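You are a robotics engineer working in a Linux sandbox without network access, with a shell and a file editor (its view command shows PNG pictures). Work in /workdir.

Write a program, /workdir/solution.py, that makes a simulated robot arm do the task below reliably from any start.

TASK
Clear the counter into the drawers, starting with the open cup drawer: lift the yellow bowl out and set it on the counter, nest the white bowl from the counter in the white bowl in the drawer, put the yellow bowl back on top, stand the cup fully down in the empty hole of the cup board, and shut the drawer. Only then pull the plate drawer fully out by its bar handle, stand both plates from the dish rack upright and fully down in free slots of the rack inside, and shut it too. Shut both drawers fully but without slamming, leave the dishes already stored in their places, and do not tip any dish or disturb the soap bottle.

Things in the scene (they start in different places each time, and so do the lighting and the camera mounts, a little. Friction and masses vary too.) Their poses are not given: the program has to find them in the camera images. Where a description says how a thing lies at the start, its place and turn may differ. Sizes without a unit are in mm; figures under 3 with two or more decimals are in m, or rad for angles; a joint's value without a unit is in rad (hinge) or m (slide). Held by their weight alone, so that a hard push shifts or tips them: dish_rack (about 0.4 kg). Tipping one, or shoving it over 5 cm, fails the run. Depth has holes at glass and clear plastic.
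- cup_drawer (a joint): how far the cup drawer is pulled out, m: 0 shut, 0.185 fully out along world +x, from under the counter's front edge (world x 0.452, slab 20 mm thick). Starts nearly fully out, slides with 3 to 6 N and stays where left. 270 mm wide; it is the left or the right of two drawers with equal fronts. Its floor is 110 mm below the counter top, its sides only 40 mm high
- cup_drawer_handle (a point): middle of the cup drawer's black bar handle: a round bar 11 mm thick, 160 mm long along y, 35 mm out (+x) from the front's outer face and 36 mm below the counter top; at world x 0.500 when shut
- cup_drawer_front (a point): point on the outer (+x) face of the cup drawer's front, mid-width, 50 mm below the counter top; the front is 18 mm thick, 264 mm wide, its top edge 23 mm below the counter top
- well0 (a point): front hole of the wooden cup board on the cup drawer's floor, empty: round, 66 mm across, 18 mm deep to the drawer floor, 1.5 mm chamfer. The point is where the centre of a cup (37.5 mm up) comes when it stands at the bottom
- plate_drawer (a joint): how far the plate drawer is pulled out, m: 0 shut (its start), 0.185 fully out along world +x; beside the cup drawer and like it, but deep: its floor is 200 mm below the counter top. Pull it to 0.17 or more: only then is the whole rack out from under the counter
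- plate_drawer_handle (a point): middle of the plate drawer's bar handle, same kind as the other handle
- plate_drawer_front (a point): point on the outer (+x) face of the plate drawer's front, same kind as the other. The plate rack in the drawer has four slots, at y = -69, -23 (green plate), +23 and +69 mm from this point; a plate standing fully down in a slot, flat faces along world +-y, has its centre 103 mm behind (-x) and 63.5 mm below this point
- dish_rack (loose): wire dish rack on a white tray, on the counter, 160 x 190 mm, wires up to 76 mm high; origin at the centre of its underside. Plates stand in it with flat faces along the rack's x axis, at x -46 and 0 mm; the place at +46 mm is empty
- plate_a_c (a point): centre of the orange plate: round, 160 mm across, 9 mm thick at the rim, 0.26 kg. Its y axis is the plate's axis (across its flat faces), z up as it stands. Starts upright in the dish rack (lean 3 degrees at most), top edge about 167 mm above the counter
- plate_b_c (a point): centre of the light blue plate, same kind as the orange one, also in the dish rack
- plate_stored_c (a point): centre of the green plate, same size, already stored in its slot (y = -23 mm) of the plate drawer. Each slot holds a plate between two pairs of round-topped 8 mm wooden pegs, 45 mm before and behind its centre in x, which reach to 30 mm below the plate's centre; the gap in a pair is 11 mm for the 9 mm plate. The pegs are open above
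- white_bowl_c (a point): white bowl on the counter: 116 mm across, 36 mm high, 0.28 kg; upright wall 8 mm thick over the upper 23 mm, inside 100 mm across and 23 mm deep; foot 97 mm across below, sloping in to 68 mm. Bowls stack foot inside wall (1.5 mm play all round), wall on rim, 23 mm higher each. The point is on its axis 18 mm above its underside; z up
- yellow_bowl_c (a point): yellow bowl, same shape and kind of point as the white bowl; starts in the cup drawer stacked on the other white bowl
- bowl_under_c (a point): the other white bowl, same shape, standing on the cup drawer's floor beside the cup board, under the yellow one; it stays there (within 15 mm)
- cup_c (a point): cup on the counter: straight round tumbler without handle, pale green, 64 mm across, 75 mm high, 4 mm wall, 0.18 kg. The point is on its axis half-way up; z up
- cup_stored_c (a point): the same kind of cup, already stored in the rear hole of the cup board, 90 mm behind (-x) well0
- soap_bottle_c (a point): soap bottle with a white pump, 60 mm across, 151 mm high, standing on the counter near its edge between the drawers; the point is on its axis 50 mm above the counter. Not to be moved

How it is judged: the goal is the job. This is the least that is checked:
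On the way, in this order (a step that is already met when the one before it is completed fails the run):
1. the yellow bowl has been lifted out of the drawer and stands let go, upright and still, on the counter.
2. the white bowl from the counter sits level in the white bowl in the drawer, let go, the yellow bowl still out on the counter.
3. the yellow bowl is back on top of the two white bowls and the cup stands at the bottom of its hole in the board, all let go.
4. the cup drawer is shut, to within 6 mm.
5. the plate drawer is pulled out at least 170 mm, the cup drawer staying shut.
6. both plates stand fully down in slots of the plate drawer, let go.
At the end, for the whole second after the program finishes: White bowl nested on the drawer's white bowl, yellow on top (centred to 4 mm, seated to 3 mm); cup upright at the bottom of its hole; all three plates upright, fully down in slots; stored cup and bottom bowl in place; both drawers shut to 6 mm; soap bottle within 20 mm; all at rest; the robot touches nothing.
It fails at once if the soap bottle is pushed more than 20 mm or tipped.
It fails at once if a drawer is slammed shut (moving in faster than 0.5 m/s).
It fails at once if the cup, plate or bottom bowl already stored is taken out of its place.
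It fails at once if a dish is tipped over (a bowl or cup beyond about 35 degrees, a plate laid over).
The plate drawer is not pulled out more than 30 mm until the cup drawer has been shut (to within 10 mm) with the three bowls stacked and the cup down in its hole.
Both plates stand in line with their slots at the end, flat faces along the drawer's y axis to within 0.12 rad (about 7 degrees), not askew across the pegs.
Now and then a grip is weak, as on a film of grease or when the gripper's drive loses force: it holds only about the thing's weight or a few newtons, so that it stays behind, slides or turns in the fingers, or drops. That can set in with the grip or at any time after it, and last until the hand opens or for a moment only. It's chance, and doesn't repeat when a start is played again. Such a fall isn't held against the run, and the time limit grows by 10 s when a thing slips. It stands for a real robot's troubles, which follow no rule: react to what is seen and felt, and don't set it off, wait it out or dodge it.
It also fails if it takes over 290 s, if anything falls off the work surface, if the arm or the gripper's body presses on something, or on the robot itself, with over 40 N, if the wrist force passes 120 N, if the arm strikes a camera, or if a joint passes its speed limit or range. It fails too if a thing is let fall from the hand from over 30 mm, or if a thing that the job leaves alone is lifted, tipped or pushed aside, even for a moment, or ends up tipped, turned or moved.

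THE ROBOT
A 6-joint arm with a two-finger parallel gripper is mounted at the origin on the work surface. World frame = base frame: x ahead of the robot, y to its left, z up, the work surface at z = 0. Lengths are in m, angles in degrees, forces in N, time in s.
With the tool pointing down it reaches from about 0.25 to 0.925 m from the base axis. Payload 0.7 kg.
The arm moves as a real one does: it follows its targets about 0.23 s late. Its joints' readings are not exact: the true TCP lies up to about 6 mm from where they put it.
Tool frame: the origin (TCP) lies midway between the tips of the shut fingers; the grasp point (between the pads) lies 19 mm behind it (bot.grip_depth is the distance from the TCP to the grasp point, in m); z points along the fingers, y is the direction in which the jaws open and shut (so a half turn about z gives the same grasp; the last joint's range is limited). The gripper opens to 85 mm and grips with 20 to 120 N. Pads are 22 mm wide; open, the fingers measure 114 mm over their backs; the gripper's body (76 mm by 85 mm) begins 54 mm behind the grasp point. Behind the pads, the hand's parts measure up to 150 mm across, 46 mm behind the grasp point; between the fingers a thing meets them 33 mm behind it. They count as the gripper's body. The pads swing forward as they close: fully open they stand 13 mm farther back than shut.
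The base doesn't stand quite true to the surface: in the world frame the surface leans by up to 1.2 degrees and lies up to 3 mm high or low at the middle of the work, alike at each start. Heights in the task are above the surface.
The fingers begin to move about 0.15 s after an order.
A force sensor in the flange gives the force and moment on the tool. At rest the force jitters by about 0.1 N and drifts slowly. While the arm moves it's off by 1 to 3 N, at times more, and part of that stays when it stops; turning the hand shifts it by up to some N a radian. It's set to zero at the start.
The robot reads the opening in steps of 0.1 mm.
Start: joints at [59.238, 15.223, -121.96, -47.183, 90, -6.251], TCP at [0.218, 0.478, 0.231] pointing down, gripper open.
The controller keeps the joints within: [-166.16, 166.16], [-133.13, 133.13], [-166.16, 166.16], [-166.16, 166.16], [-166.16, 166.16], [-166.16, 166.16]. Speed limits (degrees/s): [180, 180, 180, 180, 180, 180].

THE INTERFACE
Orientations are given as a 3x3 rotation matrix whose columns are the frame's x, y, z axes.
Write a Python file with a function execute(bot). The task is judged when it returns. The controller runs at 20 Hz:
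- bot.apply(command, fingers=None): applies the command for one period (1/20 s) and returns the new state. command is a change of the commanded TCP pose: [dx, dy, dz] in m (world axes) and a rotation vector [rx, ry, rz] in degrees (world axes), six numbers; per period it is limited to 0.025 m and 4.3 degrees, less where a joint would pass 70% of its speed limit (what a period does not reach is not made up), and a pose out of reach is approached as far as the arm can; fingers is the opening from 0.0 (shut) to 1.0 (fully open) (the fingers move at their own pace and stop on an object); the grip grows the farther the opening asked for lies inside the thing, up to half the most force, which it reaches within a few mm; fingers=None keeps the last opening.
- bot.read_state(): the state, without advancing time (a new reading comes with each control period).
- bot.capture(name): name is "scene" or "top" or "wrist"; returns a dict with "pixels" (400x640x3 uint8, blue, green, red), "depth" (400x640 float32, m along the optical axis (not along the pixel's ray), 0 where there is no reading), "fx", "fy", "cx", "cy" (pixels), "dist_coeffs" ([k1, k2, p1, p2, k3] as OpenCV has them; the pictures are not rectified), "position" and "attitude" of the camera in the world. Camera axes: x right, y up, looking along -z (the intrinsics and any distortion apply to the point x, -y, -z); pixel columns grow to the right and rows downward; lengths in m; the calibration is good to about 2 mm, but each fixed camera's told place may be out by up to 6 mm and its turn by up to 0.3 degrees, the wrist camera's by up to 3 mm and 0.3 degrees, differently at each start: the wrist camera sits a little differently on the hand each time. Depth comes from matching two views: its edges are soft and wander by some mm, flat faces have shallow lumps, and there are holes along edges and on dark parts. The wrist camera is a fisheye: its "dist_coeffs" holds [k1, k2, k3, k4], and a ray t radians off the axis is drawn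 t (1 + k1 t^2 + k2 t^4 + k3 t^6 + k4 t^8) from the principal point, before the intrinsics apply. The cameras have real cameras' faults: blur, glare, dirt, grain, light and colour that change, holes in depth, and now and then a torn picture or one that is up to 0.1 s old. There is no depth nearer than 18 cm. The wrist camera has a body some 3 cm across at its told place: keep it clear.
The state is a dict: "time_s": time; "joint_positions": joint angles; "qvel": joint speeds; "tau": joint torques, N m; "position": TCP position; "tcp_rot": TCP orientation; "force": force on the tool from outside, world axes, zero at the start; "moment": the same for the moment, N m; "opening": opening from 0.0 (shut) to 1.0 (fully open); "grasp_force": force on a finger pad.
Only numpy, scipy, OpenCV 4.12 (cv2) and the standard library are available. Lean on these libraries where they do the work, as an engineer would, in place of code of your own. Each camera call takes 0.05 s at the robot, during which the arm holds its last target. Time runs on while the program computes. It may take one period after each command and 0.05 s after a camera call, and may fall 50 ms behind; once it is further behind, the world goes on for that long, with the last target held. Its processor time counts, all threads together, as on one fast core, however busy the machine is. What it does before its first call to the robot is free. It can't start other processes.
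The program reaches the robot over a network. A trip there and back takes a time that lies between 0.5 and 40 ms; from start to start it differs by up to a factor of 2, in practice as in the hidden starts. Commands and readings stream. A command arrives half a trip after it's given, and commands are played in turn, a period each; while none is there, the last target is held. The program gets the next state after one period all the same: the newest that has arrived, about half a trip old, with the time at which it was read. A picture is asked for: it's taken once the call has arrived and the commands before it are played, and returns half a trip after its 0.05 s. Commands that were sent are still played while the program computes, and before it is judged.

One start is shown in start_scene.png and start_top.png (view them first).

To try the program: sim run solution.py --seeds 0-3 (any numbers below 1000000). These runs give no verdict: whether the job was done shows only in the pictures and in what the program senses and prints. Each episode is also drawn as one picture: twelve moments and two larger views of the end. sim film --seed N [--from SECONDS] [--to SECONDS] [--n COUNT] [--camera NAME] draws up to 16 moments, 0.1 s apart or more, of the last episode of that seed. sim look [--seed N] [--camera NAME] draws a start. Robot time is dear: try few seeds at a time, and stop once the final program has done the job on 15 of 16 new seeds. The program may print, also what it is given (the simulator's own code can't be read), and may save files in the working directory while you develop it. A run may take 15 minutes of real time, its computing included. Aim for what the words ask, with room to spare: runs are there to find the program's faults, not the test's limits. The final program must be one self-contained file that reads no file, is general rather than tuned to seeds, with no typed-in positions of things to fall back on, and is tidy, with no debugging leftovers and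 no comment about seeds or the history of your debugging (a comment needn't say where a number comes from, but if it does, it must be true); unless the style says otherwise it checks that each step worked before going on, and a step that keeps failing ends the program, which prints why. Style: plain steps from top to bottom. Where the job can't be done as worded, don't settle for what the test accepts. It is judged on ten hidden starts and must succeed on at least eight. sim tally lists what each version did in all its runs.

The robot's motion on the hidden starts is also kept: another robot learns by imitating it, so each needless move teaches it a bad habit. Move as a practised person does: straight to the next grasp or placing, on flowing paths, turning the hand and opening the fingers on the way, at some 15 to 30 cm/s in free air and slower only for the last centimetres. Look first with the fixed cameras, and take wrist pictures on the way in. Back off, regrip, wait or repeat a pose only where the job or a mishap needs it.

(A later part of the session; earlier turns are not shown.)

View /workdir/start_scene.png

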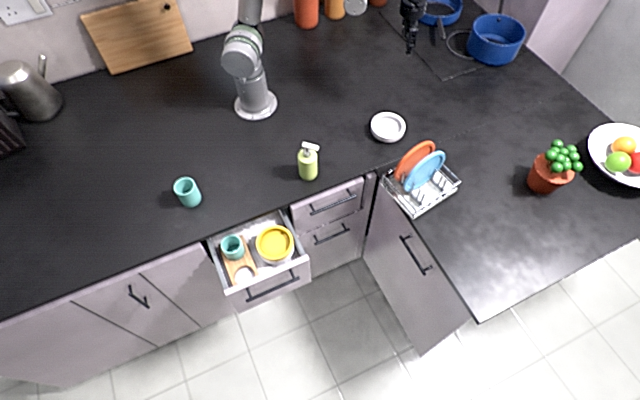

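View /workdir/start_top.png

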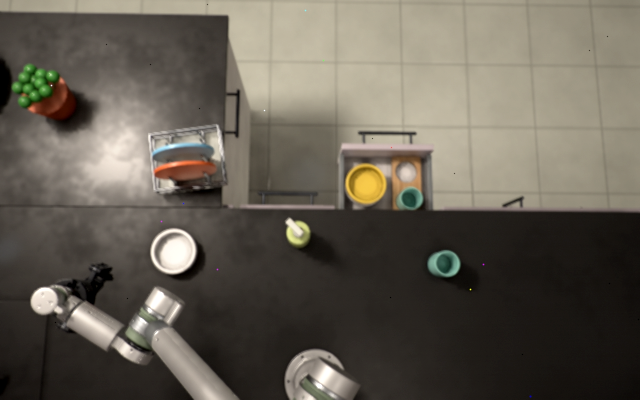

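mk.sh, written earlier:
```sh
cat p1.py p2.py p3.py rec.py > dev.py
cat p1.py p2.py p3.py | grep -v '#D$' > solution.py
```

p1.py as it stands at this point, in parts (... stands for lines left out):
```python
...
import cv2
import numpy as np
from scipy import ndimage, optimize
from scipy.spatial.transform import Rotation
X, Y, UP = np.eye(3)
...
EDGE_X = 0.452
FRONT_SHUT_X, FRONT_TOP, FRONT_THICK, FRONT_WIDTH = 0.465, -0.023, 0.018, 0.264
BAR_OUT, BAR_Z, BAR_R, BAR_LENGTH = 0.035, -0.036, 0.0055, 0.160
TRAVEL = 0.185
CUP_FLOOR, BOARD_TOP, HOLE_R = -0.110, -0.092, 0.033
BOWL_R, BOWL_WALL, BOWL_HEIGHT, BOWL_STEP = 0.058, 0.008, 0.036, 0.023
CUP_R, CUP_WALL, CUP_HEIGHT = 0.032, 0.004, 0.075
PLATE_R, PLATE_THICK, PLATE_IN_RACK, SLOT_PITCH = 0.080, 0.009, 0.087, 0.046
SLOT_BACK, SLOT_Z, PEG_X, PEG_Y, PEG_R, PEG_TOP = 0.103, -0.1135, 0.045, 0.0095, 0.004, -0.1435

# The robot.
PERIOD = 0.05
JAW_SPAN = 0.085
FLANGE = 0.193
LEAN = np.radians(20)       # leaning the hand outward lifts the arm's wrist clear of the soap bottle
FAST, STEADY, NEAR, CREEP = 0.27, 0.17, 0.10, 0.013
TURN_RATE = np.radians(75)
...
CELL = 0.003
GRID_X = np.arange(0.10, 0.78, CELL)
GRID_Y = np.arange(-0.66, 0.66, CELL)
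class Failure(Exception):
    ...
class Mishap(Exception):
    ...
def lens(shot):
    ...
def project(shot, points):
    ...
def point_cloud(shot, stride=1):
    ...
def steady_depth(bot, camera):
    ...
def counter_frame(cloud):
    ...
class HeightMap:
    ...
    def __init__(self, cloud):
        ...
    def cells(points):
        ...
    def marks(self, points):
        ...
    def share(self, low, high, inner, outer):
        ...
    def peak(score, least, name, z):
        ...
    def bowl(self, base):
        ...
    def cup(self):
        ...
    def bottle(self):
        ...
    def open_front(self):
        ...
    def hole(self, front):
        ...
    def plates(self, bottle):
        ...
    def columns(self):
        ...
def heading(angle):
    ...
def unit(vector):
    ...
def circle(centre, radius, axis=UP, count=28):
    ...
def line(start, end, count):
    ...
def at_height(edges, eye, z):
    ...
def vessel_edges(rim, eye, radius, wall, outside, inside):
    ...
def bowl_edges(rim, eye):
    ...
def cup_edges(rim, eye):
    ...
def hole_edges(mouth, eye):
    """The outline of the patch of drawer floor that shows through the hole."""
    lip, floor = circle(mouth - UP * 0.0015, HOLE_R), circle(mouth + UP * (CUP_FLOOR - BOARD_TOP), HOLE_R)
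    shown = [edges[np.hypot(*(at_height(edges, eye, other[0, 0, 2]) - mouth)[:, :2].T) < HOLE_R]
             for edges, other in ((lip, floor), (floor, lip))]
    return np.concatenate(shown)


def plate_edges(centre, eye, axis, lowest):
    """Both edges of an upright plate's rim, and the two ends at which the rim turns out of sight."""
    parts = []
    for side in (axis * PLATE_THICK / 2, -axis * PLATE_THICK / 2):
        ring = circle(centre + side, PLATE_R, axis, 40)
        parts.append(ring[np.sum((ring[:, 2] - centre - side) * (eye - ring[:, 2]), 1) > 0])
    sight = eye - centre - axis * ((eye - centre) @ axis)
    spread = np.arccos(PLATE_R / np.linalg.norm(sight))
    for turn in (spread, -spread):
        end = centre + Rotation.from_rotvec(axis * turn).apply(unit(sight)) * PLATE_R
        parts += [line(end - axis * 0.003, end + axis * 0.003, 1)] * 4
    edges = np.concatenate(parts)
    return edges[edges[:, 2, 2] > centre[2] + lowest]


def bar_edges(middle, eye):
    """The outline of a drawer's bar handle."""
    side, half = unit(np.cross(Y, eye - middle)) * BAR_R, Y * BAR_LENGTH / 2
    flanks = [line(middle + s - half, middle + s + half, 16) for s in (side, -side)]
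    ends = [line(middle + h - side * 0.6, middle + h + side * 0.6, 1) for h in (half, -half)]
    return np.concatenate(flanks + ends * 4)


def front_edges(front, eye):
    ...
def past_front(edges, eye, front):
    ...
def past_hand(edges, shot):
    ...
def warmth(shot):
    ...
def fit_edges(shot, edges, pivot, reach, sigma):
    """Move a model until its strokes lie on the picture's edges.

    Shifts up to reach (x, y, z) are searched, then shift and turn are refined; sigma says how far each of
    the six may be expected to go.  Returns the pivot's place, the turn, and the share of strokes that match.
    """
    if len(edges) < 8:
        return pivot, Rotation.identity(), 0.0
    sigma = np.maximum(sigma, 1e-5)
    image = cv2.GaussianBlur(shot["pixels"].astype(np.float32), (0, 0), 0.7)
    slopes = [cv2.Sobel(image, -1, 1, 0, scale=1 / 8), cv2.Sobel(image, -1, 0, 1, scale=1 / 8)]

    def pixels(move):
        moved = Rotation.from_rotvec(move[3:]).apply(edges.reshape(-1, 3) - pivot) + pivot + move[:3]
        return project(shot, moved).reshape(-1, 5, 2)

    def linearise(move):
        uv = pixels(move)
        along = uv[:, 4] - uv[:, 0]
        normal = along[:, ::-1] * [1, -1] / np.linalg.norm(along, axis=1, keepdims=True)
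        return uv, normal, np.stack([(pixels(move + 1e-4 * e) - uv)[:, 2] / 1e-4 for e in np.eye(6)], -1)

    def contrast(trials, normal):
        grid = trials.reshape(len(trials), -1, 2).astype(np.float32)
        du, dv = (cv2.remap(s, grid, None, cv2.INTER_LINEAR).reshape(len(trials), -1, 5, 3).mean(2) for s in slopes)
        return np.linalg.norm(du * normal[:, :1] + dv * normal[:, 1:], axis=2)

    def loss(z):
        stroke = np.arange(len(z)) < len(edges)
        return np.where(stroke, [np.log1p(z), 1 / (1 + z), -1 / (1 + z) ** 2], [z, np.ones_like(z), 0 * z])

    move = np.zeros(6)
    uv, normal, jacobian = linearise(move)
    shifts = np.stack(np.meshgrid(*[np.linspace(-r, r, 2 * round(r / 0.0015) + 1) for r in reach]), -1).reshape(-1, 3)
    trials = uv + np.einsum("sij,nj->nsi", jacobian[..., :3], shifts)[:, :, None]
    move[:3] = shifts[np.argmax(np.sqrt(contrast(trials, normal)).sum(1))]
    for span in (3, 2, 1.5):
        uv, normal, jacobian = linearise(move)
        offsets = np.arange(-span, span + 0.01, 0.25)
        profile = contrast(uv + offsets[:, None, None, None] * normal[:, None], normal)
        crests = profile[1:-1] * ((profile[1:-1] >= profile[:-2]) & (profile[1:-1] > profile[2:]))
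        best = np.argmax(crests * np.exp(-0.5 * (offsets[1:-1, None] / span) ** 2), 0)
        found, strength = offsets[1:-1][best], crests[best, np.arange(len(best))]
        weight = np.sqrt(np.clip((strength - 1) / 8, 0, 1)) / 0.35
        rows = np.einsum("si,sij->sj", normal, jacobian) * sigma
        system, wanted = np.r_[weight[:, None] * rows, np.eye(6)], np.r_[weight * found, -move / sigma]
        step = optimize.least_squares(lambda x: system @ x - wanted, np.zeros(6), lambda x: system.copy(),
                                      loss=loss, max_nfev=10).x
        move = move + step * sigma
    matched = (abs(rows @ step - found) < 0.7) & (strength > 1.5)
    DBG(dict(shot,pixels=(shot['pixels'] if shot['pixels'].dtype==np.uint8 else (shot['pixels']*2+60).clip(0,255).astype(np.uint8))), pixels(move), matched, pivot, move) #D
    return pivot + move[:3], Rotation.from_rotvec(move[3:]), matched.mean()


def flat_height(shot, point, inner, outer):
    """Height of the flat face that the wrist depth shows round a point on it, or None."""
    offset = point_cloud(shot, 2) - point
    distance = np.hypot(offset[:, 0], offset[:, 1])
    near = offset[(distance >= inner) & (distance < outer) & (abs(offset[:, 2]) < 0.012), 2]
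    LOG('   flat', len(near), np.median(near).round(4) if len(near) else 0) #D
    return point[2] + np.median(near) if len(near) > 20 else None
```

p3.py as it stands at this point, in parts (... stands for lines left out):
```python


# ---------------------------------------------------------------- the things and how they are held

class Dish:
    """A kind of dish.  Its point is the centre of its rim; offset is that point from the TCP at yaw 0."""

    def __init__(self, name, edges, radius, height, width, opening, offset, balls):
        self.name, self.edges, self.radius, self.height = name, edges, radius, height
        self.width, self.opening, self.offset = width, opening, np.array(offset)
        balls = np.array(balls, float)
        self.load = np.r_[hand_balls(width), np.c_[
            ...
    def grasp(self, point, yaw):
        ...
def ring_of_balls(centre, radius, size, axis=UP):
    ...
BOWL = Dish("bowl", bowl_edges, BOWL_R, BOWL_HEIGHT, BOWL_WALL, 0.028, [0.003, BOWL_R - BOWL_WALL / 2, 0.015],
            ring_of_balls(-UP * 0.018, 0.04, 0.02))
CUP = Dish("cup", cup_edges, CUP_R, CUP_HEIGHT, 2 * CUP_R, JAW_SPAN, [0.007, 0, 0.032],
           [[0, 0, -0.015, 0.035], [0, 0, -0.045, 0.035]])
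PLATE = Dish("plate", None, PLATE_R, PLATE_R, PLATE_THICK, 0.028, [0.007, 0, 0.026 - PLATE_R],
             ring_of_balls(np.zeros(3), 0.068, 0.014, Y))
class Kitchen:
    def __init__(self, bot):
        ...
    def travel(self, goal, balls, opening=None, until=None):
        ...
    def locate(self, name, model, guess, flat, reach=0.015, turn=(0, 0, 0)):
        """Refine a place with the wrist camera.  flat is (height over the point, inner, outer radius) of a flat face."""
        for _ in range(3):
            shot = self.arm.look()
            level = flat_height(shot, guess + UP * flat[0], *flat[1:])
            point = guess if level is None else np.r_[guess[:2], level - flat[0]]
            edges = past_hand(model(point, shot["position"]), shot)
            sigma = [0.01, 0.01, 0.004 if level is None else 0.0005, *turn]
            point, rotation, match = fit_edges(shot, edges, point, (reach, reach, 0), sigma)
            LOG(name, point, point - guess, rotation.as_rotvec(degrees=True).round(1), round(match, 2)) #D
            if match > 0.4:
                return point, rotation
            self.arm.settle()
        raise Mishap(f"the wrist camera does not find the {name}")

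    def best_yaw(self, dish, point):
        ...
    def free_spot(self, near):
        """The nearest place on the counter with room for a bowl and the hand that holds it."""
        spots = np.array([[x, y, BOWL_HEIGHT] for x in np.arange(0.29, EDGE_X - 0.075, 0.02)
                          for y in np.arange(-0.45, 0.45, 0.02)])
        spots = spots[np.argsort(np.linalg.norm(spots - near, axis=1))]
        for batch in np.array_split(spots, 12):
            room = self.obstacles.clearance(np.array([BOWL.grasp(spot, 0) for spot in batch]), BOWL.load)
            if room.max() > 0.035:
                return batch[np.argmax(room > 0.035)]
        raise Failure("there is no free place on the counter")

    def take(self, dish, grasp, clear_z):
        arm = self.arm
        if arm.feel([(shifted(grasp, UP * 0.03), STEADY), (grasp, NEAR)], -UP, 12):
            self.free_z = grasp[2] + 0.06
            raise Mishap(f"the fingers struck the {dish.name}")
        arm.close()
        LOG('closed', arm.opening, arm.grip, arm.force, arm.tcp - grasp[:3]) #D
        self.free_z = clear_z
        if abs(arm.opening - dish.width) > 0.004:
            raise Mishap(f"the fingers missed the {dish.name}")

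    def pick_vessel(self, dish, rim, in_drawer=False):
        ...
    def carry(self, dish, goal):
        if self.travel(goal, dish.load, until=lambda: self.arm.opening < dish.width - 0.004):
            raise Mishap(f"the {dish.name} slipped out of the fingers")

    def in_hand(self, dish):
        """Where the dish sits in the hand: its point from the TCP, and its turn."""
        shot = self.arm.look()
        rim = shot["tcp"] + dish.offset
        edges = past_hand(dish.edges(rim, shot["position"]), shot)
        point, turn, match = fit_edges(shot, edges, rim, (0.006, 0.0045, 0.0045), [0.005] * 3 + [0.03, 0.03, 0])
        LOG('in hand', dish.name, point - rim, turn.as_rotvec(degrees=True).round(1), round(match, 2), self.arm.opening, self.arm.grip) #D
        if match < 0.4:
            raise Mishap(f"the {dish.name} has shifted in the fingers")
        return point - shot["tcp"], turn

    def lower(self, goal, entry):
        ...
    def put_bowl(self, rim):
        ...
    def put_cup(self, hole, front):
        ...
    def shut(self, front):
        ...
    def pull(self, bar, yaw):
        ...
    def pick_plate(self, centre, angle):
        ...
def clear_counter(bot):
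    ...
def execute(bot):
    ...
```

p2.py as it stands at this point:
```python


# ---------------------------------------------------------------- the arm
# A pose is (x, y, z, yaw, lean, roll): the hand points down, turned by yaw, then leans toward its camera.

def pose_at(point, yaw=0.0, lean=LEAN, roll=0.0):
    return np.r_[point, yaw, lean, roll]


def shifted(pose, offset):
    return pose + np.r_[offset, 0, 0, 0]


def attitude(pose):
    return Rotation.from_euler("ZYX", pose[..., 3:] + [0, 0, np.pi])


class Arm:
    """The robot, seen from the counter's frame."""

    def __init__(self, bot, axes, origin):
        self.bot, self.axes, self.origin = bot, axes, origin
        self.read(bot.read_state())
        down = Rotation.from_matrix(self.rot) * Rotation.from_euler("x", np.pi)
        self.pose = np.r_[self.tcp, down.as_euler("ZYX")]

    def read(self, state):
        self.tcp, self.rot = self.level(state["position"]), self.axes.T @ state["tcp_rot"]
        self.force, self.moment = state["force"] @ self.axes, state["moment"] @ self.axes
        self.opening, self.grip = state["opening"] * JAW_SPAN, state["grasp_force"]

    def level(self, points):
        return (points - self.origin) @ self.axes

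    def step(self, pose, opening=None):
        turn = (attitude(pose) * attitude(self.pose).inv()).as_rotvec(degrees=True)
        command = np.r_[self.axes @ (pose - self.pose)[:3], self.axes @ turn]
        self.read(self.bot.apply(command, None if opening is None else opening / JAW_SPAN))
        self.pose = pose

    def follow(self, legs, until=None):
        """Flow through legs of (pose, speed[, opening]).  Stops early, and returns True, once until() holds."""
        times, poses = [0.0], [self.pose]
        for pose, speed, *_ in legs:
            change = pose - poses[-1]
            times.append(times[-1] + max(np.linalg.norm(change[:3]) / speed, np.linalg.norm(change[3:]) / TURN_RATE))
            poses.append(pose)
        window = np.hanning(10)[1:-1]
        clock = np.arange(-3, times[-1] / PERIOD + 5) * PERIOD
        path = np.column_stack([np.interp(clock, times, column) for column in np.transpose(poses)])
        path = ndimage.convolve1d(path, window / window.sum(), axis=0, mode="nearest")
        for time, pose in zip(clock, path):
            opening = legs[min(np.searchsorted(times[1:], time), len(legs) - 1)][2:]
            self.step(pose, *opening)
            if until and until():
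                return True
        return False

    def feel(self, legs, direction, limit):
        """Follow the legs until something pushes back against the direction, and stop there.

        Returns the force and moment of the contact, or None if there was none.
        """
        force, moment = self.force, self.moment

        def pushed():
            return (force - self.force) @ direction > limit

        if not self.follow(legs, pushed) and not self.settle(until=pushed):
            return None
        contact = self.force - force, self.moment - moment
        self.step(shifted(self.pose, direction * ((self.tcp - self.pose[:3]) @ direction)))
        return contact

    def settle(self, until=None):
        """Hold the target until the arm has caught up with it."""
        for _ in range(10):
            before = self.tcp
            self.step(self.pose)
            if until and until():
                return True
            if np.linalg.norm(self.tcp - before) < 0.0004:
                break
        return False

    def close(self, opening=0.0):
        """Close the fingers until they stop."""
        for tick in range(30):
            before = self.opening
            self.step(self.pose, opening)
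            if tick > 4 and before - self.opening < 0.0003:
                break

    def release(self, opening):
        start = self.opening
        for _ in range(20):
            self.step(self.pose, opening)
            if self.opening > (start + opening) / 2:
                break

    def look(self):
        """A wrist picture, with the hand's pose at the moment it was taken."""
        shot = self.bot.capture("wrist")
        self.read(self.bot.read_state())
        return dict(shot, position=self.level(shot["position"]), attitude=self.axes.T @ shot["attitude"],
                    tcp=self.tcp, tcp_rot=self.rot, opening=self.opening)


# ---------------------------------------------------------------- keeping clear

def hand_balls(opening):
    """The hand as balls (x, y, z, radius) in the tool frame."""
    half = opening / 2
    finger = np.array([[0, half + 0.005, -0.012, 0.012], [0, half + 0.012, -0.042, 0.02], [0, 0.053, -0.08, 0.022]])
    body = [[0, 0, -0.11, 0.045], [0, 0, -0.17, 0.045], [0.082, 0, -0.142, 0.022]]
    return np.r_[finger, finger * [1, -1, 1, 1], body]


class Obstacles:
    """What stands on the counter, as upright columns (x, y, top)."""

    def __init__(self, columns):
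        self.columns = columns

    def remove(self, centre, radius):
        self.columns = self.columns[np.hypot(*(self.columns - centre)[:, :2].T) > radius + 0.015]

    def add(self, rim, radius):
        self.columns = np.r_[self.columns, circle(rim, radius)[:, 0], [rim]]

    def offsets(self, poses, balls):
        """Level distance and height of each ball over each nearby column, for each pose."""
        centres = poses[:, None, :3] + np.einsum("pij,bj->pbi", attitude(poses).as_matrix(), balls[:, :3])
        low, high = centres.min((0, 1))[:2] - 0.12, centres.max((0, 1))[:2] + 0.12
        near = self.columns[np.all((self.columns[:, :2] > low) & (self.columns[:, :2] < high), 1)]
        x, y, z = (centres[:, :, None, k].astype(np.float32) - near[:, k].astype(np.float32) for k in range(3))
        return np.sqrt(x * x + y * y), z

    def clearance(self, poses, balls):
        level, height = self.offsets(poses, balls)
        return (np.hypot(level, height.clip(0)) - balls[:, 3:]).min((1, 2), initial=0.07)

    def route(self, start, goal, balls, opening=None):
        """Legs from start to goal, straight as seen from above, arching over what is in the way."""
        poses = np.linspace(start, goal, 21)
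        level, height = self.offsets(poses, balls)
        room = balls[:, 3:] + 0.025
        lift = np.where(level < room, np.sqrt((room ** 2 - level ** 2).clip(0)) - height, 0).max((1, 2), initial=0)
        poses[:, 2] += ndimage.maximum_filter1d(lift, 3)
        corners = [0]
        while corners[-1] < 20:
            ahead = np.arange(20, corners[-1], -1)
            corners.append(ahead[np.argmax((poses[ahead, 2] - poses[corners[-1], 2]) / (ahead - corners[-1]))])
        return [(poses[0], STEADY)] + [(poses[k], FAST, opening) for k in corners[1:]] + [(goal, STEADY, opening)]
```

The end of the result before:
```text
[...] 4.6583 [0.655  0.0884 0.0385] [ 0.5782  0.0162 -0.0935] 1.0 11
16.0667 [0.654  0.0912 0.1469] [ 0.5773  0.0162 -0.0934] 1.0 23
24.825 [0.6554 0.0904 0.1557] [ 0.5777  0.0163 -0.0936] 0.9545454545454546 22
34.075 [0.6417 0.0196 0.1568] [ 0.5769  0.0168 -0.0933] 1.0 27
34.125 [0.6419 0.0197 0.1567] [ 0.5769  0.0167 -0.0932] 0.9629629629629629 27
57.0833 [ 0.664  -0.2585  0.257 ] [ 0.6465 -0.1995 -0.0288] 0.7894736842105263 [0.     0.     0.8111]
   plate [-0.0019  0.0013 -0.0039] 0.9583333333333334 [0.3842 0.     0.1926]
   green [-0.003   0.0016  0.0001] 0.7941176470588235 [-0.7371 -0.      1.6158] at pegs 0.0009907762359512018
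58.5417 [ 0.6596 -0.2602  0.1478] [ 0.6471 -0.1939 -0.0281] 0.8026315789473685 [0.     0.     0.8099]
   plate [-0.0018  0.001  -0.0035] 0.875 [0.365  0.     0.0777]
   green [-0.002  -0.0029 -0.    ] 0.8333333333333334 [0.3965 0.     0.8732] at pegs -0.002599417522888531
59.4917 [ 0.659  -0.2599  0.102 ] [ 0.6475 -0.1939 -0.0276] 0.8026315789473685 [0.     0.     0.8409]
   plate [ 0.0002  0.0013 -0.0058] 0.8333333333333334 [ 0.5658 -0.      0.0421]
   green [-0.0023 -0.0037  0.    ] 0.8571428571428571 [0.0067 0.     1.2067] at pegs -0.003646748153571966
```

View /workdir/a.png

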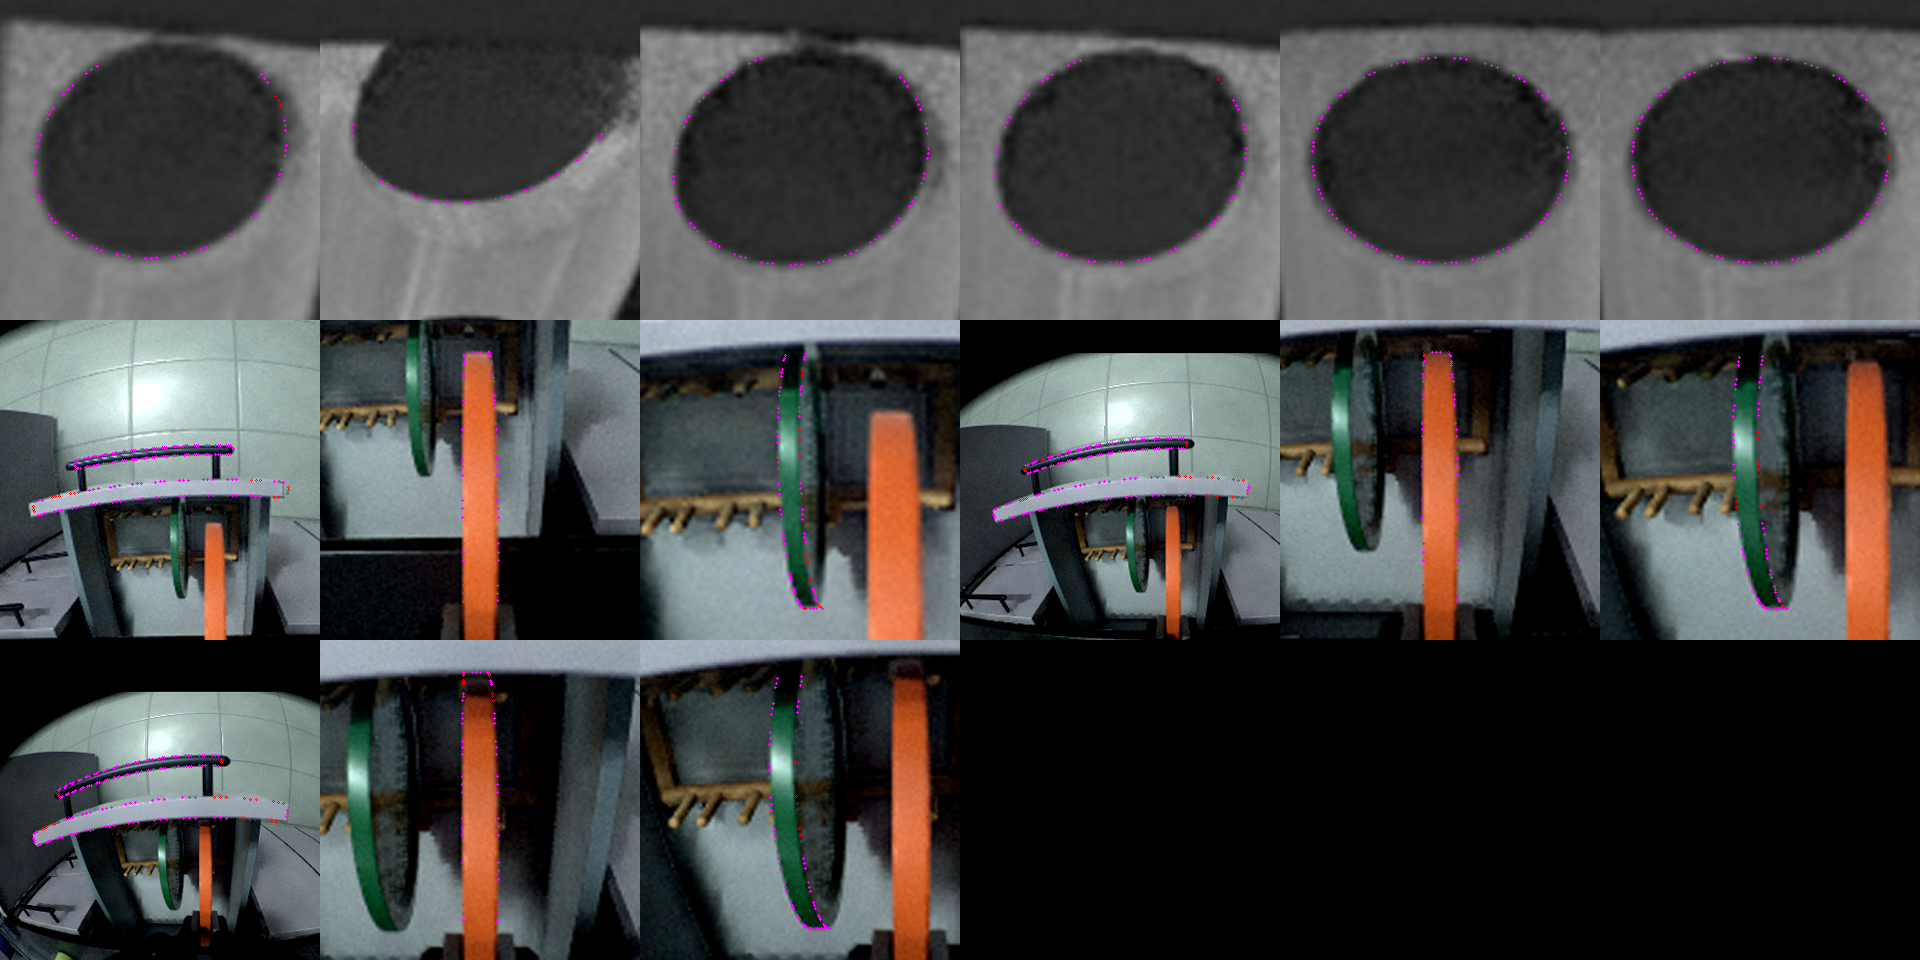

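```bash
cd /workdir; python3 - <<'E'
s=open('p1.py').read()
s=s.replace('''    ends = [line(middle + h - side * 0.6, middle + h + side * 0.6, 1) for h in (half, -half)]
    return np.concatenate(flanks + ends * 4)''','''    ends = [line(middle + tip - side / 2, middle + tip + side / 2, 1) for tip in (half + Y * BAR_R, -half - Y * BAR_R)]
    return np.concatenate(flanks + ends * 4)''')
s=s.replace("def plate_edges(centre, eye, axis, lowest):","def plate_edges(centre, eye, axis=Y, lowest=-PLATE_R):")
s=s.replace('''    shifts = np.stack(np.meshgrid(*[np.linspace(-r, r, 2 * round(r / 0.0015) + 1) for r in reach]), -1).reshape(-1, 3)
    trials = uv + np.einsum("sij,nj->nsi", jacobian[..., :3], shifts)[:, :, None]
    move[:3] = shifts[np.argmax(np.sqrt(contrast(trials, normal)).sum(1))]
''','''    shifts = np.stack(np.meshgrid(*[np.linspace(-r, r, 2 * round(r / 0.0015) + 1) for r in reach]), -1).reshape(-1, 3)
    trials = uv + np.einsum("sij,nj->nsi", jacobian[..., :3], shifts)[:, :, None]
    move[:3] = shifts[np.argmax(np.sqrt(contrast(trials, normal)).sum(1))]
''')
s=s.replace("    LOG('   flat', len(near), np.median(near).round(4) if len(near) else 0) #D\n","    if len(near) < 100: LOG('   flat', len(near)) #D\n")
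open('p1.py','w').write(s)
E
cat > p3.py <<'E'


# ---------------------------------------------------------------- the dishes and how they are held

class Kind:
    """A kind of dish.  Its point is the centre of its rim; offset is that point from the TCP at yaw 0."""

    def __init__(self, edges, radius, height, width, opening, offset, balls):
        self.edges, self.radius, self.height = edges, radius, height
        self.width, self.opening, self.offset = width, opening, np.array(offset)
        balls = np.array(balls)
        held = attitude(pose_at(np.zeros(3))).inv().apply(balls[:, :3] + offset)
        self.loaded_hand = np.r_[hand_balls(width), np.c_[held, balls[:, 3]]]

    def grasp(self, point, yaw=0.0):
        return pose_at(point - Rotation.from_euler("z", yaw).apply(self.offset), yaw)


def ring_of_balls(centre, radius, size, axis):
    return [[*point, size] for point in circle(centre, radius, axis, 10)[:, 0]]


BOWL = Kind(bowl_edges, BOWL_R, BOWL_HEIGHT, width=BOWL_WALL, opening=0.028,
            offset=[0.003, BOWL_R - BOWL_WALL / 2, 0.016], balls=ring_of_balls(-UP * 0.018, 0.04, 0.02, UP))
CUP = Kind(cup_edges, CUP_R, CUP_HEIGHT, width=2 * CUP_R, opening=JAW_SPAN,
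           offset=[0.007, 0, 0.032], balls=[[0, 0, -0.015, 0.035], [0, 0, -0.045, 0.035]])
PLATE = Kind(plate_edges, PLATE_R, PLATE_R, width=PLATE_THICK, opening=0.028,
             offset=[0.007, 0, 0.028 - PLATE_R], balls=ring_of_balls(np.zeros(3), 0.068, 0.014, Y))


class Dish:
    """One dish and where it was last known to stand.  A plate also has the heading of its axis."""

    def __init__(self, name, kind, point, angle=0.0):
        self.name, self.kind, self.point, self.angle = name, kind, point, angle


# ---------------------------------------------------------------- the skills

class Worker:
    def __init__(self, arm, obstacles):
        self.arm, self.obstacles = arm, obstacles
        self.free_z = -1.0          # the hand rises to this height before it moves sideways

    def travel(self, goal, balls, opening=None, level=-1.0, until=None):
        """Go to the goal; sideways no lower than level at that end."""
        start, over = self.arm.pose.copy(), goal.copy()
        start[2], over[2] = max(start[2], self.free_z), max(goal[2], level)
        self.free_z = -1.0
        return self.arm.follow(self.obstacles.route(start, over, balls, opening) + [(goal, STEADY)], until)

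    def locate(self, name, model, guess, flat, reach=0.018, turn=(0, 0, 0), tint=None, shot=None):
        """Refine a place with the wrist camera.

        flat is a level face near it, as (height over the place, inner and outer radius): its depth gives the height.
        """
        for _ in range(3):
            shot = shot or self.arm.look()
            level = flat_height(shot, guess + UP * flat[0], *flat[1:])
            point = guess if level is None else np.r_[guess[:2], level - flat[0]]
            edges = past_hand(model(point, shot["position"]), shot)
            sigma = [0.01, 0.01, 0.004 if level is None else 0.0007, *turn]
            point, rotation, match = fit_edges(tint(shot) if tint else shot, edges, point, (reach, reach, 0), sigma)
            LOG(name, point, point - guess, rotation.as_rotvec(degrees=True).round(1), round(match, 2)) #D
            if match > 0.45:
                return point, rotation
            self.arm.settle()
            shot = None
        raise Mishap(f"the wrist camera does not find the {name}")

    # ---- picking up

    def best_yaw(self, kind, point):
        """The heading for a grasp on the counter that leaves the hand room and needs the least turning."""
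        yaws = np.arctan2(point[1], point[0]) + np.radians(np.arange(-100, 101, 5))
        poses = np.array([kind.grasp(point, yaw) for yaw in yaws])
        room = self.obstacles.clearance(poses, hand_balls(kind.opening))
        cost = abs(yaws) + 150 * (0.028 - room).clip(0) + 10 * (np.hypot(poses[:, 0], poses[:, 1]) < 0.27)
        LOG('yaw', np.degrees(yaws[cost.argmin()]).round(), room[cost.argmin()].round(3)) #D
        return yaws[cost.argmin()]

    def aim_at_vessel(self, dish):
        kind, in_drawer = dish.kind, dish.point[2] < 0.01
        self.obstacles.remove(dish.point, kind.radius)
        yaw = 0.0 if in_drawer else self.best_yaw(kind, dish.point)
        self.travel(shifted(kind.grasp(dish.point, yaw), UP * 0.09), hand_balls(kind.opening), kind.opening, 0.04)
        flat = (-BOWL_STEP, 0, 0.04) if kind is BOWL else (-CUP_HEIGHT, 0.04, 0.12)
        dish.point, _ = self.locate(dish.name, kind.edges, dish.point, flat, 0.021)
        return kind.grasp(dish.point, yaw), kind.height - kind.offset[2] + 0.04

    def aim_at_plate(self, dish):
        in_drawer = dish.point[2] < 0
        self.travel(shifted(PLATE.grasp(dish.point, dish.angle + np.pi / 2), UP * 0.08),
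                    hand_balls(PLATE.opening), PLATE.opening, 0.05)
        axis = heading(dish.angle)
        flat = (-SLOT_Z, 0.1, 0.25) if in_drawer else (-PLATE_IN_RACK, 0.12, 0.25)
        dish.point, turn = self.locate(dish.name, lambda point, eye: plate_edges(point, eye, axis, -0.01),
                                       dish.point, flat, turn=(0.03, 0.03, 0.05))
        dish.angle += turn.as_rotvec()[2]
        grasp = PLATE.grasp(dish.point, dish.angle + np.pi / 2)
        grasp[:2] += turn.apply(UP * 0.06)[:2]
        self.obstacles.remove_plate(dish.point, heading(dish.angle))
        return grasp, 0.17 if in_drawer else grasp[2] + 0.11

    def pick(self, dish):
        arm = self.arm
        grasp, self.free_z = self.aim_at_plate(dish) if dish.kind is PLATE else self.aim_at_vessel(dish)
        if arm.feel([(shifted(grasp, UP * 0.035), STEADY), (grasp, NEAR)], -UP, 10):
            raise Mishap(f"the fingers struck the {dish.name}")
        arm.close()
        LOG('closed', arm.opening, arm.grip, arm.force) #D
        if abs(arm.opening - dish.kind.width) > 0.004:
            arm.release(dish.kind.opening)
            raise Mishap(f"the fingers missed the {dish.name}")

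    # ---- carrying and setting down

    def carry(self, dish, goal, level=-1.0):
        """Carry a dish to the goal.  Returns a picture from there, and the dish's place and turn in the hand."""
        arm, kind = self.arm, dish.kind
        if self.travel(goal, kind.loaded_hand, level=level, until=lambda: arm.opening < kind.width - 0.004):
            raise Mishap(f"the {dish.name} slipped out of the fingers")
        arm.settle()
        shot = arm.look()
        usual = shot["tcp"] + kind.offset
        edges = past_hand(kind.edges(usual, shot["position"]), shot)
        tilt = [0.01, 0, 0.01] if kind is PLATE else [0.03, 0.03, 0]
        point, turn, match = fit_edges(shot, edges, usual, (0.006, 0.0045, 0.006), [0.005] * 3 + tilt)
        LOG('in hand', dish.name, point - usual, turn.as_rotvec(degrees=True).round(1), round(match, 2), arm.opening, arm.grip) #D
        if match < 0.45:
            raise Mishap(f"the {dish.name} has shifted in the fingers")
        return shot, point - shot["tcp"], turn

    def lower(self, dish, goal, legs, slack):
        """Lower a dish by the legs, then on to the goal until it rests; where it catches, ease it aside."""
        arm = self.arm
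        for limit in (6, 8, 10, 10):
            push = arm.feel(legs + [(shifted(goal, -UP * 0.009), CREEP)], -UP, limit)
            LOG('lower', arm.tcp - goal[:3], push) #D
            if push is None or arm.tcp[2] < goal[2] + slack:
                return
            goal = shifted(goal, unit(push * [1, 1, 0]) * 0.0012)
            legs = [(np.r_[goal[:2], arm.tcp[2] + 0.002, goal[3:]], CREEP)]
        raise Mishap(f"the {dish.name} does not go down")

    def let_go(self, dish, offset, opening, model=None):
        """Open the fingers and see that the dish stays where it was put."""
        arm, kind = self.arm, dish.kind
        dish.point = arm.tcp + offset
        arm.release(opening)
        self.free_z = max(arm.tcp[2] + 0.06, 0.03)
        shot = arm.look()
        edges = past_hand((model or kind.edges)(dish.point, shot["position"]), shot)
        point, turn, match = fit_edges(shot, edges, dish.point, (0.0045,) * 3, [0.003] * 3 + [0.03, 0.03, 0])
        LOG('let go', dish.name, point, point - dish.point, turn.as_rotvec(degrees=True).round(1), round(match, 2)) #D

    def free_spot(self, near, bottle):
        """A place on the counter, near and not across the bottle, with room for a bowl and the hand."""
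        spots = np.array([[x, y, near[2] - CUP_FLOOR - BOWL_STEP] for x in np.arange(0.25, EDGE_X - 0.07, 0.02)
                          for y in np.arange(-0.45, 0.45, 0.02) if np.hypot(x, y - BOWL_R) > 0.28])
        across = (spots[:, 1] - bottle[1]) * (near[1] - bottle[1]) < 0
        spots = spots[np.argsort(np.linalg.norm(spots - near, axis=1) + 0.15 * across)]
        for batch in np.array_split(spots, 20):
            room = self.obstacles.clearance(np.array([BOWL.grasp(spot) for spot in batch]), BOWL.loaded_hand)
            if room.max() > 0.03:
                return batch[np.argmax(room > 0.03)]
        raise Failure("there is no free place on the counter")

    def put_on_counter(self, dish, spot):
        kind = dish.kind
        _, offset, _ = self.carry(dish, shifted(kind.grasp(spot), UP * 0.045))
        goal = pose_at(spot - offset)
        self.lower(dish, goal, [(shifted(goal, UP * 0.009), NEAR)], 0.012)
        self.let_go(dish, offset, kind.opening)
        self.obstacles.add(dish.point, kind.radius)

    def nest(self, dish, under, front):
        shot, offset, _ = self.carry(dish, shifted(BOWL.grasp(under.point), UP * 0.125))
        held = shot["tcp"] + offset

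        def model(rim, eye):
            edges = past_front(bowl_edges(rim, eye), eye, front)
            return edges[np.hypot(*(at_height(edges, eye, held[2] - BOWL_STEP) - held)[:, :2].T) > BOWL_R + 0.004]

        under.point, _ = self.locate(under.name, model, under.point, (-BOWL_STEP, 0, 0.04), 0.006, shot=shot)
        goal = pose_at(under.point + UP * BOWL_STEP - offset)
        self.lower(dish, goal, [(shifted(goal, UP * 0.04), STEADY), (shifted(goal, UP * 0.009), NEAR)], 0.005)
        self.let_go(dish, offset, BOWL.opening)

    def stand_in_hole(self, dish, hole, front):
        shot, offset, turn = self.carry(dish, pose_at(np.r_[hole[:2] - [0.055, 0], 0.055]), 0.08)
        depth = BOARD_TOP - CUP_FLOOR
        hole, _ = self.locate("hole", lambda mouth, eye: past_front(hole_edges(mouth, eye), eye, front), hole,
                              (-depth, 0, 0.026), 0.015, tint=warmth, shot=shot)
        goal = pose_at(hole - UP * depth - offset + turn.apply(UP * CUP_HEIGHT))
        legs = [(shifted(goal, UP * 0.105), STEADY), (shifted(goal, UP * (depth + 0.005)), NEAR)]
        self.lower(dish, goal, legs, 0.006)
        self.let_go(dish, offset, 0.08, lambda rim, eye: cup_edges(rim, eye)[:56])

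    def stand_in_slot(self, dish, front, slot_y):
        from_front = np.array([-SLOT_BACK, slot_y, SLOT_Z - FRONT_TOP])
        hover = shifted(PLATE.grasp(front + from_front), [-0.005, 0, 0.16])
        shot, offset, tilt = self.carry(dish, hover, hover[2] + 0.07)
        front, turn = self.locate("drawer front", front_edges, front, (0, 0.01, 0.12), turn=(0, 0, 0.02), shot=shot)
        twist = turn.as_rotvec()[2] - tilt.as_rotvec()[2]
        sway = tilt.apply(-UP * 0.06) * Y
        offset = Rotation.from_euler("z", twist).apply(offset)
        goal = pose_at(front + turn.apply(from_front) - offset - sway, twist)
        legs = [(shifted(goal, [-0.005, 0, 0.135]), NEAR), (shifted(goal, [-0.005, 0, 0.075]), STEADY),
                (shifted(goal, [-0.002, 0, 0.046]), NEAR), (shifted(goal, [-0.002, 0, 0.028]), 2 * CREEP),
                (shifted(goal, [-0.001, 0, 0.007]), NEAR / 2)]
        self.lower(dish, goal, legs, 0.007)
        dish.angle = -np.pi / 2
        self.let_go(dish, offset, PLATE.opening, lambda centre, eye: past_front(plate_edges(centre, eye), eye, front))

    def move(self, dish, put, *place):
        self.pick(dish)
        put(dish, *place)

    # ---- the drawers

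    def shut(self, front):
        """Push a drawer home by its bar with the shut fingers."""
        arm = self.arm
        touch = pose_at(front + [BAR_OUT + 0.014, 0, BAR_Z - FRONT_TOP - 0.014])
        home = np.r_[FRONT_SHUT_X + BAR_OUT + 0.014, touch[1:]]
        start = np.r_[arm.pose[:2], self.free_z, arm.pose[3:]]
        arm.follow([(start, STEADY), (shifted(touch, [0.03, 0, 0.07]), FAST, 0.0), (shifted(touch, X * 0.025), STEADY)])
        push = arm.feel([(shifted(touch, -X * 0.005), NEAR), (shifted(home, X * 0.014), STEADY),
                         (shifted(home, -X * 0.02), CREEP)], -X, 14)
        LOG('shut', arm.tcp - home[:3], push) #D
        arm.follow([(shifted(arm.pose, [0.02, 0, 0.02]), NEAR)])
        self.free_z = 0.02

    def pull(self, bar):
        """Pull a shut drawer out to its stop by the bar.  Returns where its front then is."""
        arm, opening = self.arm, 0.028
        offset = np.array([-0.004, 0, -0.012])
        hover = pose_at(bar + offset + UP * 0.08, np.pi / 2, 0, LEAN)
        self.travel(hover, hand_balls(opening), opening)
        bar, _ = self.locate("handle", bar_edges, bar, (-BAR_Z, 0.055, 0.16), 0.021)
        grasp = np.r_[bar + offset, hover[3:]]
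        if arm.feel([(shifted(grasp, UP * 0.04), STEADY), (grasp, NEAR)], -UP, 10):
            raise Mishap("the fingers struck the handle")
        arm.close(2 * BAR_R - 0.001)
        LOG('closed', arm.opening, arm.grip, arm.force) #D
        push = arm.feel([(shifted(grasp, X * (TRAVEL - 0.006)), STEADY), (shifted(grasp, X * (TRAVEL + 0.015)), CREEP)], X, 15)
        pulled = arm.tcp[0] - grasp[0]
        LOG('pull', arm.tcp - grasp[:3], push) #D
        arm.release(opening)
        self.free_z = 0.02
        return bar + [TRAVEL - BAR_OUT, 0, FRONT_TOP - BAR_Z]


def clear_counter(bot):
    cloud = point_cloud(steady_depth(bot, "top"))
    arm = Arm(bot, *counter_frame(cloud))
    seen = HeightMap(arm.level(cloud))
    worker = Worker(arm, Obstacles(seen.columns()))
    bottle, front = seen.bottle(), seen.open_front()
    hole, stack = seen.hole(front), seen.bowl(CUP_FLOOR + BOWL_STEP)
    yellow = Dish("yellow bowl", BOWL, stack)
    white = Dish("white bowl", BOWL, seen.bowl(0))
    cup = Dish("cup", CUP, seen.cup())
    centres, angle = seen.plates(bottle)
    plates = [Dish("plate", PLATE, centre, angle) for centre in centres[::-1]]

    worker.pick(yellow)
    bias = yellow.point - stack
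    for dish in [white, cup] + plates:
        dish.point = dish.point + bias
    worker.obstacles.columns += bias
    bottle, front, hole = bottle + bias, front + bias, hole + bias
    bottom = Dish("bottom bowl", BOWL, yellow.point - UP * BOWL_STEP)
    worker.put_on_counter(yellow, worker.free_spot(yellow.point - UP * BOWL_HEIGHT * 0, bottle))
    worker.move(white, worker.nest, bottom, front)
    worker.move(yellow, worker.nest, white, front)
    worker.move(cup, worker.stand_in_hole, hole, front)
    worker.shut(front)
    side = np.sign(bottle[1] - front[1])
    front = worker.pull(np.array([FRONT_SHUT_X + BAR_OUT + bias[0], front[1] + side * 0.28, BAR_Z + bias[2]]))
    for plate, slot_y in zip(plates, (0.023, 0.069)):
        worker.move(plate, worker.stand_in_slot, front, slot_y)
    worker.shut(front)
    arm.follow([(shifted(arm.pose, [0.02, 0, 0.08]), STEADY)])
    arm.settle()


def execute(bot):
    try:
        clear_counter(bot)
    except (Failure, Mishap) as error:
        print("Stopped:", error)
        _R[0].capture('wrist'); _R[0].capture('scene') #D
E
python3 - <<'E'
s=open('p2.py').read()
s=s.replace('''        Returns the force and moment of the contact, or None if there was none.
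        """
        force, moment = self.force, self.moment
''','''        Returns the force of the contact, or None if there was none.
        """
        force = self.force
''').replace("contact = self.force - force, self.moment - moment","contact = self.force - force")
s=s.replace('''self.force, self.moment = state["force"] @ self.axes, state["moment"] @ self.axes''','''self.force = state["force"] @ self.axes''')
s=s.replace('''    def add(self''','''    def remove_plate(self, centre, axis):
        offset = (self.columns - centre) * [1, 1, 0]
        own = (abs(offset @ axis) < SLOT_PITCH / 2) & (np.linalg.norm(offset, axis=1) < PLATE_R + 0.02)
        self.columns[own, 2] = self.columns[own, 2].clip(max=RACK_HEIGHT)

    def add(self''')
s=s.replace(" + [(goal, STEADY, opening)]","")
open('p2.py','w').write(s)
s=open('p1.py').read()
s=s.replace("PLATE_IN_RACK, SLOT_PITCH = 0.080, 0.009, 0.087, 0.046","PLATE_IN_RACK, SLOT_PITCH, RACK_HEIGHT = 0.080, 0.009, 0.087, 0.046, 0.076")
open('p1.py','w').write(s)
s=open('p3.py').read()
s=s.replace("if arm.feel([(shifted(grasp, UP * 0.035), STEADY), (grasp, NEAR)], -UP, 10):","if arm.feel([(shifted(grasp, UP * 0.035), STEADY), (grasp, NEAR)], -UP, 10) is not None:")
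s=s.replace("if arm.feel([(shifted(grasp, UP * 0.04), STEADY), (grasp, NEAR)], -UP, 10):","if arm.feel([(shifted(grasp, UP * 0.04), STEADY), (grasp, NEAR)], -UP, 10) is not None:")
open('p3.py','w').write(s)
E
sh mk.sh; sim run dev.py --seeds 2-3
```

```text
seed 2: ran (77.15 s, 0.31 s of it while the program computed)
  peaks (forces smoothed over 0.04 s; joint_speed as a share of its limit): {'wrist_N': 32.95, 'joint_speed': 0.29}
  printed:
    3.8 yellow bowl [ 0.529  -0.1432 -0.0592] [-0.012   0.0038 -0.0082] [0. 0. 0.] 0.64
    5.6 closed 0.0071 57.1573 [-2.1819 -0.8995  1.355 ]
    8.0 in hand yellow bowl [-0.0012  0.0005 -0.0028] [0.7 0.6 0. ] 0.79 0.007 57.1427
    9.6 lower [ 0.0005 -0.0006 -0.0011] [-2.9165 -0.5787 12.3709]
    9.9 let go yellow bowl [ 0.3307 -0.1107  0.0288] [ 0.0001 -0.0001  0.0021] [0.  1.3 0. ] 0.73
    9.9 yaw 2.0 0.07
    11.3 white bowl [ 0.3593 -0.2734  0.0289] [0.0014 0.0018 0.001 ] [-0.  0. -0.] 0.6
    13.0 closed 0.0071 57.6291 [-2.2293 -2.4378  3.7155]
    14.9 in hand white bowl [-0.0015  0.0002 -0.0026] [-0.3  0.9  0. ] 0.87 0.0071 57.6439
    14.9 bottom bowl [ 0.5281 -0.1429 -0.0824] [-0.0008  0.0003 -0.0002] [0. 0. 0.] 0.65
    16.9 lower [ 0.0009  0.0003 -0.0015] [-1.5139 -0.6116  6.9271]
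    17.2 let go white bowl [ 0.5305 -0.1435 -0.0596] [ 0.0015 -0.0009  0.0013] [0.1 0.1 0. ] 0.82
    17.2 yaw 2.0 0.07
    19.0 yellow bowl [ 0.3303 -0.111   0.029 ] [-0.0002 -0.0004  0.0023] [0. 0. 0.] 0.73
    20.8 closed 0.0071 57.1893 [-1.7126 -0.7761  0.8226]
    22.7 in hand yellow bowl [-0.002   0.0008 -0.0031] [ 0.8  0.5 -0. ] 0.85 0.0071 57.0799
    22.7 white bowl [ 0.5296 -0.1433 -0.0588] [ 0.0006 -0.0007  0.0021] [-0. -0. -0.] 0.54
    24.8 lower [ 0.0008 -0.0003 -0.0033] [-2.0228  0.6547  9.2532]
    25.1 let go yellow bowl [ 0.5323 -0.1448 -0.0369] [ 0.0019 -0.0013  0.0022] [ 0.9 -0.1 -0. ] 0.67
    25.1 yaw -27.0 0.013
    28.3 cup [0.3883 0.355  0.0667] [-0.0027 -0.0088 -0.0001] [0. 0. 0.] 0.78
    30.0 closed 0.0624 62.6784 [-4.443  -2.6973 15.6405]
    33.7 in hand cup [0.0051 0.0002 0.004 ] [-0.1  2.8 -0. ] 0.93 0.0623 65.6522
    33.7 hole [ 0.5755 -0.2685 -0.1006] [ 0.0045  0.0038 -0.0004] [-0.  0. -0.] 0.89
    35.5 lower [ 0.0015 -0.0003  0.0225] [-1.22    0.4613  8.9573]
    37.8 lower [0.0001 0.0003 0.005 ] [ 0.6678 -3.5491  9.1832]
    38.1 let go cup [ 0.577  -0.2687 -0.0408] [-0.0012 -0.0011 -0.0021] [ 0.7  1.2 -0. ] 0.8
    43.3 shut [-0.0038  0.0003  0.0008] [ 14.2731   4.2133 -13.9038]
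    46.1 handle [ 0.4967  0.0753 -0.0432] [ 0.0087 -0.0075  0.001 ] [ 0. -0.  0.] 0.83
    47.7 closed 0.0103 15.6234 [-0.3621  0.2242  1.2616]
    50.0 pull [ 0.1855  0.0007 -0.0007] [-16.5088   3.5813   1.6725]
    52.6 plate [0.5273 0.3935 0.0776] [ 0.0062 -0.0043 -0.0013] [0.6 0.6 0.4] 0.87
    54.2 closed 0.0079 60.0022 [-1.3664  1.027   3.2655]
    57.5 in hand plate [ 0.005   0.0004 -0.0006] [ 0.4 -0.  -0.1] 0.75 0.0079 59.2702
    57.6 drawer front [ 0.6444  0.0825 -0.0345] [-0.0023  0.0072 -0.0043] [ 0.  -0.   0.6] 0.93
    60.4 lower [0.0013 0.0009 0.0043] [ 1.2685 -0.3359  6.0424]
    60.7 let go plate [ 0.5414  0.1067 -0.1215] [-0.0011  0.0019 -0.0008] [ 2.4 -0.2  0. ] 0.92
    63.0 plate [0.481  0.3863 0.0795] [ 0.0057 -0.0075  0.0007] [-0.1  0.1  0.8] 0.7
    64.7 closed 0.0079 59.7964 [-0.5365  1.1147  2.3775]
    67.8 in hand plate [ 0.     -0.0001 -0.0033] [ 0.   0.  -0.2] 0.83 0.0079 59.0015
    67.8 drawer front [ 0.6448  0.0823 -0.0341] [-0.0019  0.007  -0.0039] [ 0.  -0.   0.7] 1.0
    70.8 lower [-0.0003  0.0009  0.0014] [-3.4373 -0.6138 11.2449]
    71.1 let go plate [ 0.5391  0.1531 -0.1222] [-0.0015  0.0022  0.001 ] [ 2.4 -0.1  0. ] 1.0
    74.0 shut [ 0.1741 -0.0004 -0.0019] [ 22.8094   1.2337 -10.3532]
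    log 11072
seed 3: ran (45.91 s, 0.27 s of it while the program computed)
  peaks (forces smoothed over 0.04 s; joint_speed as a share of its limit): {'wrist_N': 77.44, 'joint_speed': 0.5}
  printed:
    3.0 yellow bowl [ 0.5331  0.1381 -0.0552] [-0.0049  0.0061 -0.0042] [0. 0. 0.] 0.72
    4.8 closed 0.0068 57.2875 [-1.7673 -1.6281  4.1654]
    7.4 in hand yellow bowl [ 0.0012  0.0006 -0.0025] [0.3 1.  0. ] 0.79 0.0067 57.4905
    9.1 lower [ 0.0007  0.0005 -0.0019] [-1.5045 -2.0931 12.7794]
    9.4 let go yellow bowl [0.3104 0.1704 0.0319] [-0.0003 -0.0001  0.002 ] [0.3 2.  0. ] 0.7
    9.4 yaw 0.0 0.07
    11.8 white bowl [ 0.3268 -0.2712  0.0315] [ 0.0007  0.0018 -0.0003] [0. 0. 0.] 0.63
    13.5 closed 0.0068 55.5927 [-0.0347 -1.7462  0.4517]
    16.9 in hand white bowl [ 0.0004  0.0004 -0.0031] [0.6 1.1 0. ] 0.79 0.0068 55.5846
    16.9 bottom bowl [ 0.5334  0.1379 -0.0779] [ 0.0003 -0.0002  0.0003] [ 0.  0. -0.] 0.77
    18.8 lower [ 0.0008  0.0001 -0.0016] [-0.9014 -0.9992  6.9984]
    19.1 let go white bowl [ 0.5357  0.1376 -0.0559] [ 0.0015 -0.0004  0.0006] [ 0.7 -0.2  0. ] 0.72
    19.1 yaw -1.0 0.032
    21.1 yellow bowl [0.3105 0.1705 0.0325] [-0.0002  0.      0.0026] [0. 0. 0.] 0.71
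    22.8 closed 0.0068 57.1418 [-0.2409 -1.6624  2.7516]
    24.9 in hand yellow bowl [ 0.0007  0.0008 -0.0029] [0.  1.2 0. ] 0.85 0.0067 57.4957
    24.9 white bowl [ 0.5351  0.1379 -0.0545] [ 0.0009 -0.0001  0.002 ] [ 0. -0. -0.] 0.8
    26.9 lower [-0.0006  0.0001 -0.0026] [-0.9328 -1.3057  9.7226]
    27.2 let go yellow bowl [ 0.5352  0.1376 -0.0328] [ 0.0007 -0.0004  0.0013] [0.2 1.2 0. ] 0.57
    27.2 yaw 1.0 0.052
    29.4 cup [0.3141 0.3103 0.0705] [ 0.0029 -0.0078 -0.0003] [-0.  0.  0.] 0.72
    31.1 closed 0.0624 61.9418 [-1.1985 -2.7747 17.0809]
    33.6 in hand cup [0.0025 0.0007 0.0015] [-0.4  2.1 -0. ] 0.9 0.0623 65.6325
    33.6 hole [ 0.5771  0.0138 -0.0971] [ 0.0019 -0.0013 -0.0009] [0. 0. 0.] 1.0
    35.5 lower [0.0012 0.0002 0.0201] [-1.2218 -0.2687  8.5481]
    37.7 lower [-0.0018  0.0005  0.0027] [-0.8696 -3.4224  8.4246]
    38.0 let go cup [ 0.5771  0.0134 -0.038 ] [ 0.0002 -0.0011 -0.0006] [-0.4  1.9  0. ] 0.85
    40.7 shut [ 0.1656  0.0003 -0.0019] [ 19.9012   0.9714 -11.2087]
    43.5 handle [ 0.4975 -0.2049 -0.0395] [ 0.0024 -0.006   0.0007] [0. 0. 0.] 0.73
    Stopped: the fingers struck the handle
    log 65035
seed 2 drawn, picture: /workdir/pics/film_16_2.png
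seed 3 drawn, picture: /workdir/pics/film_16_3.png
2 run
```

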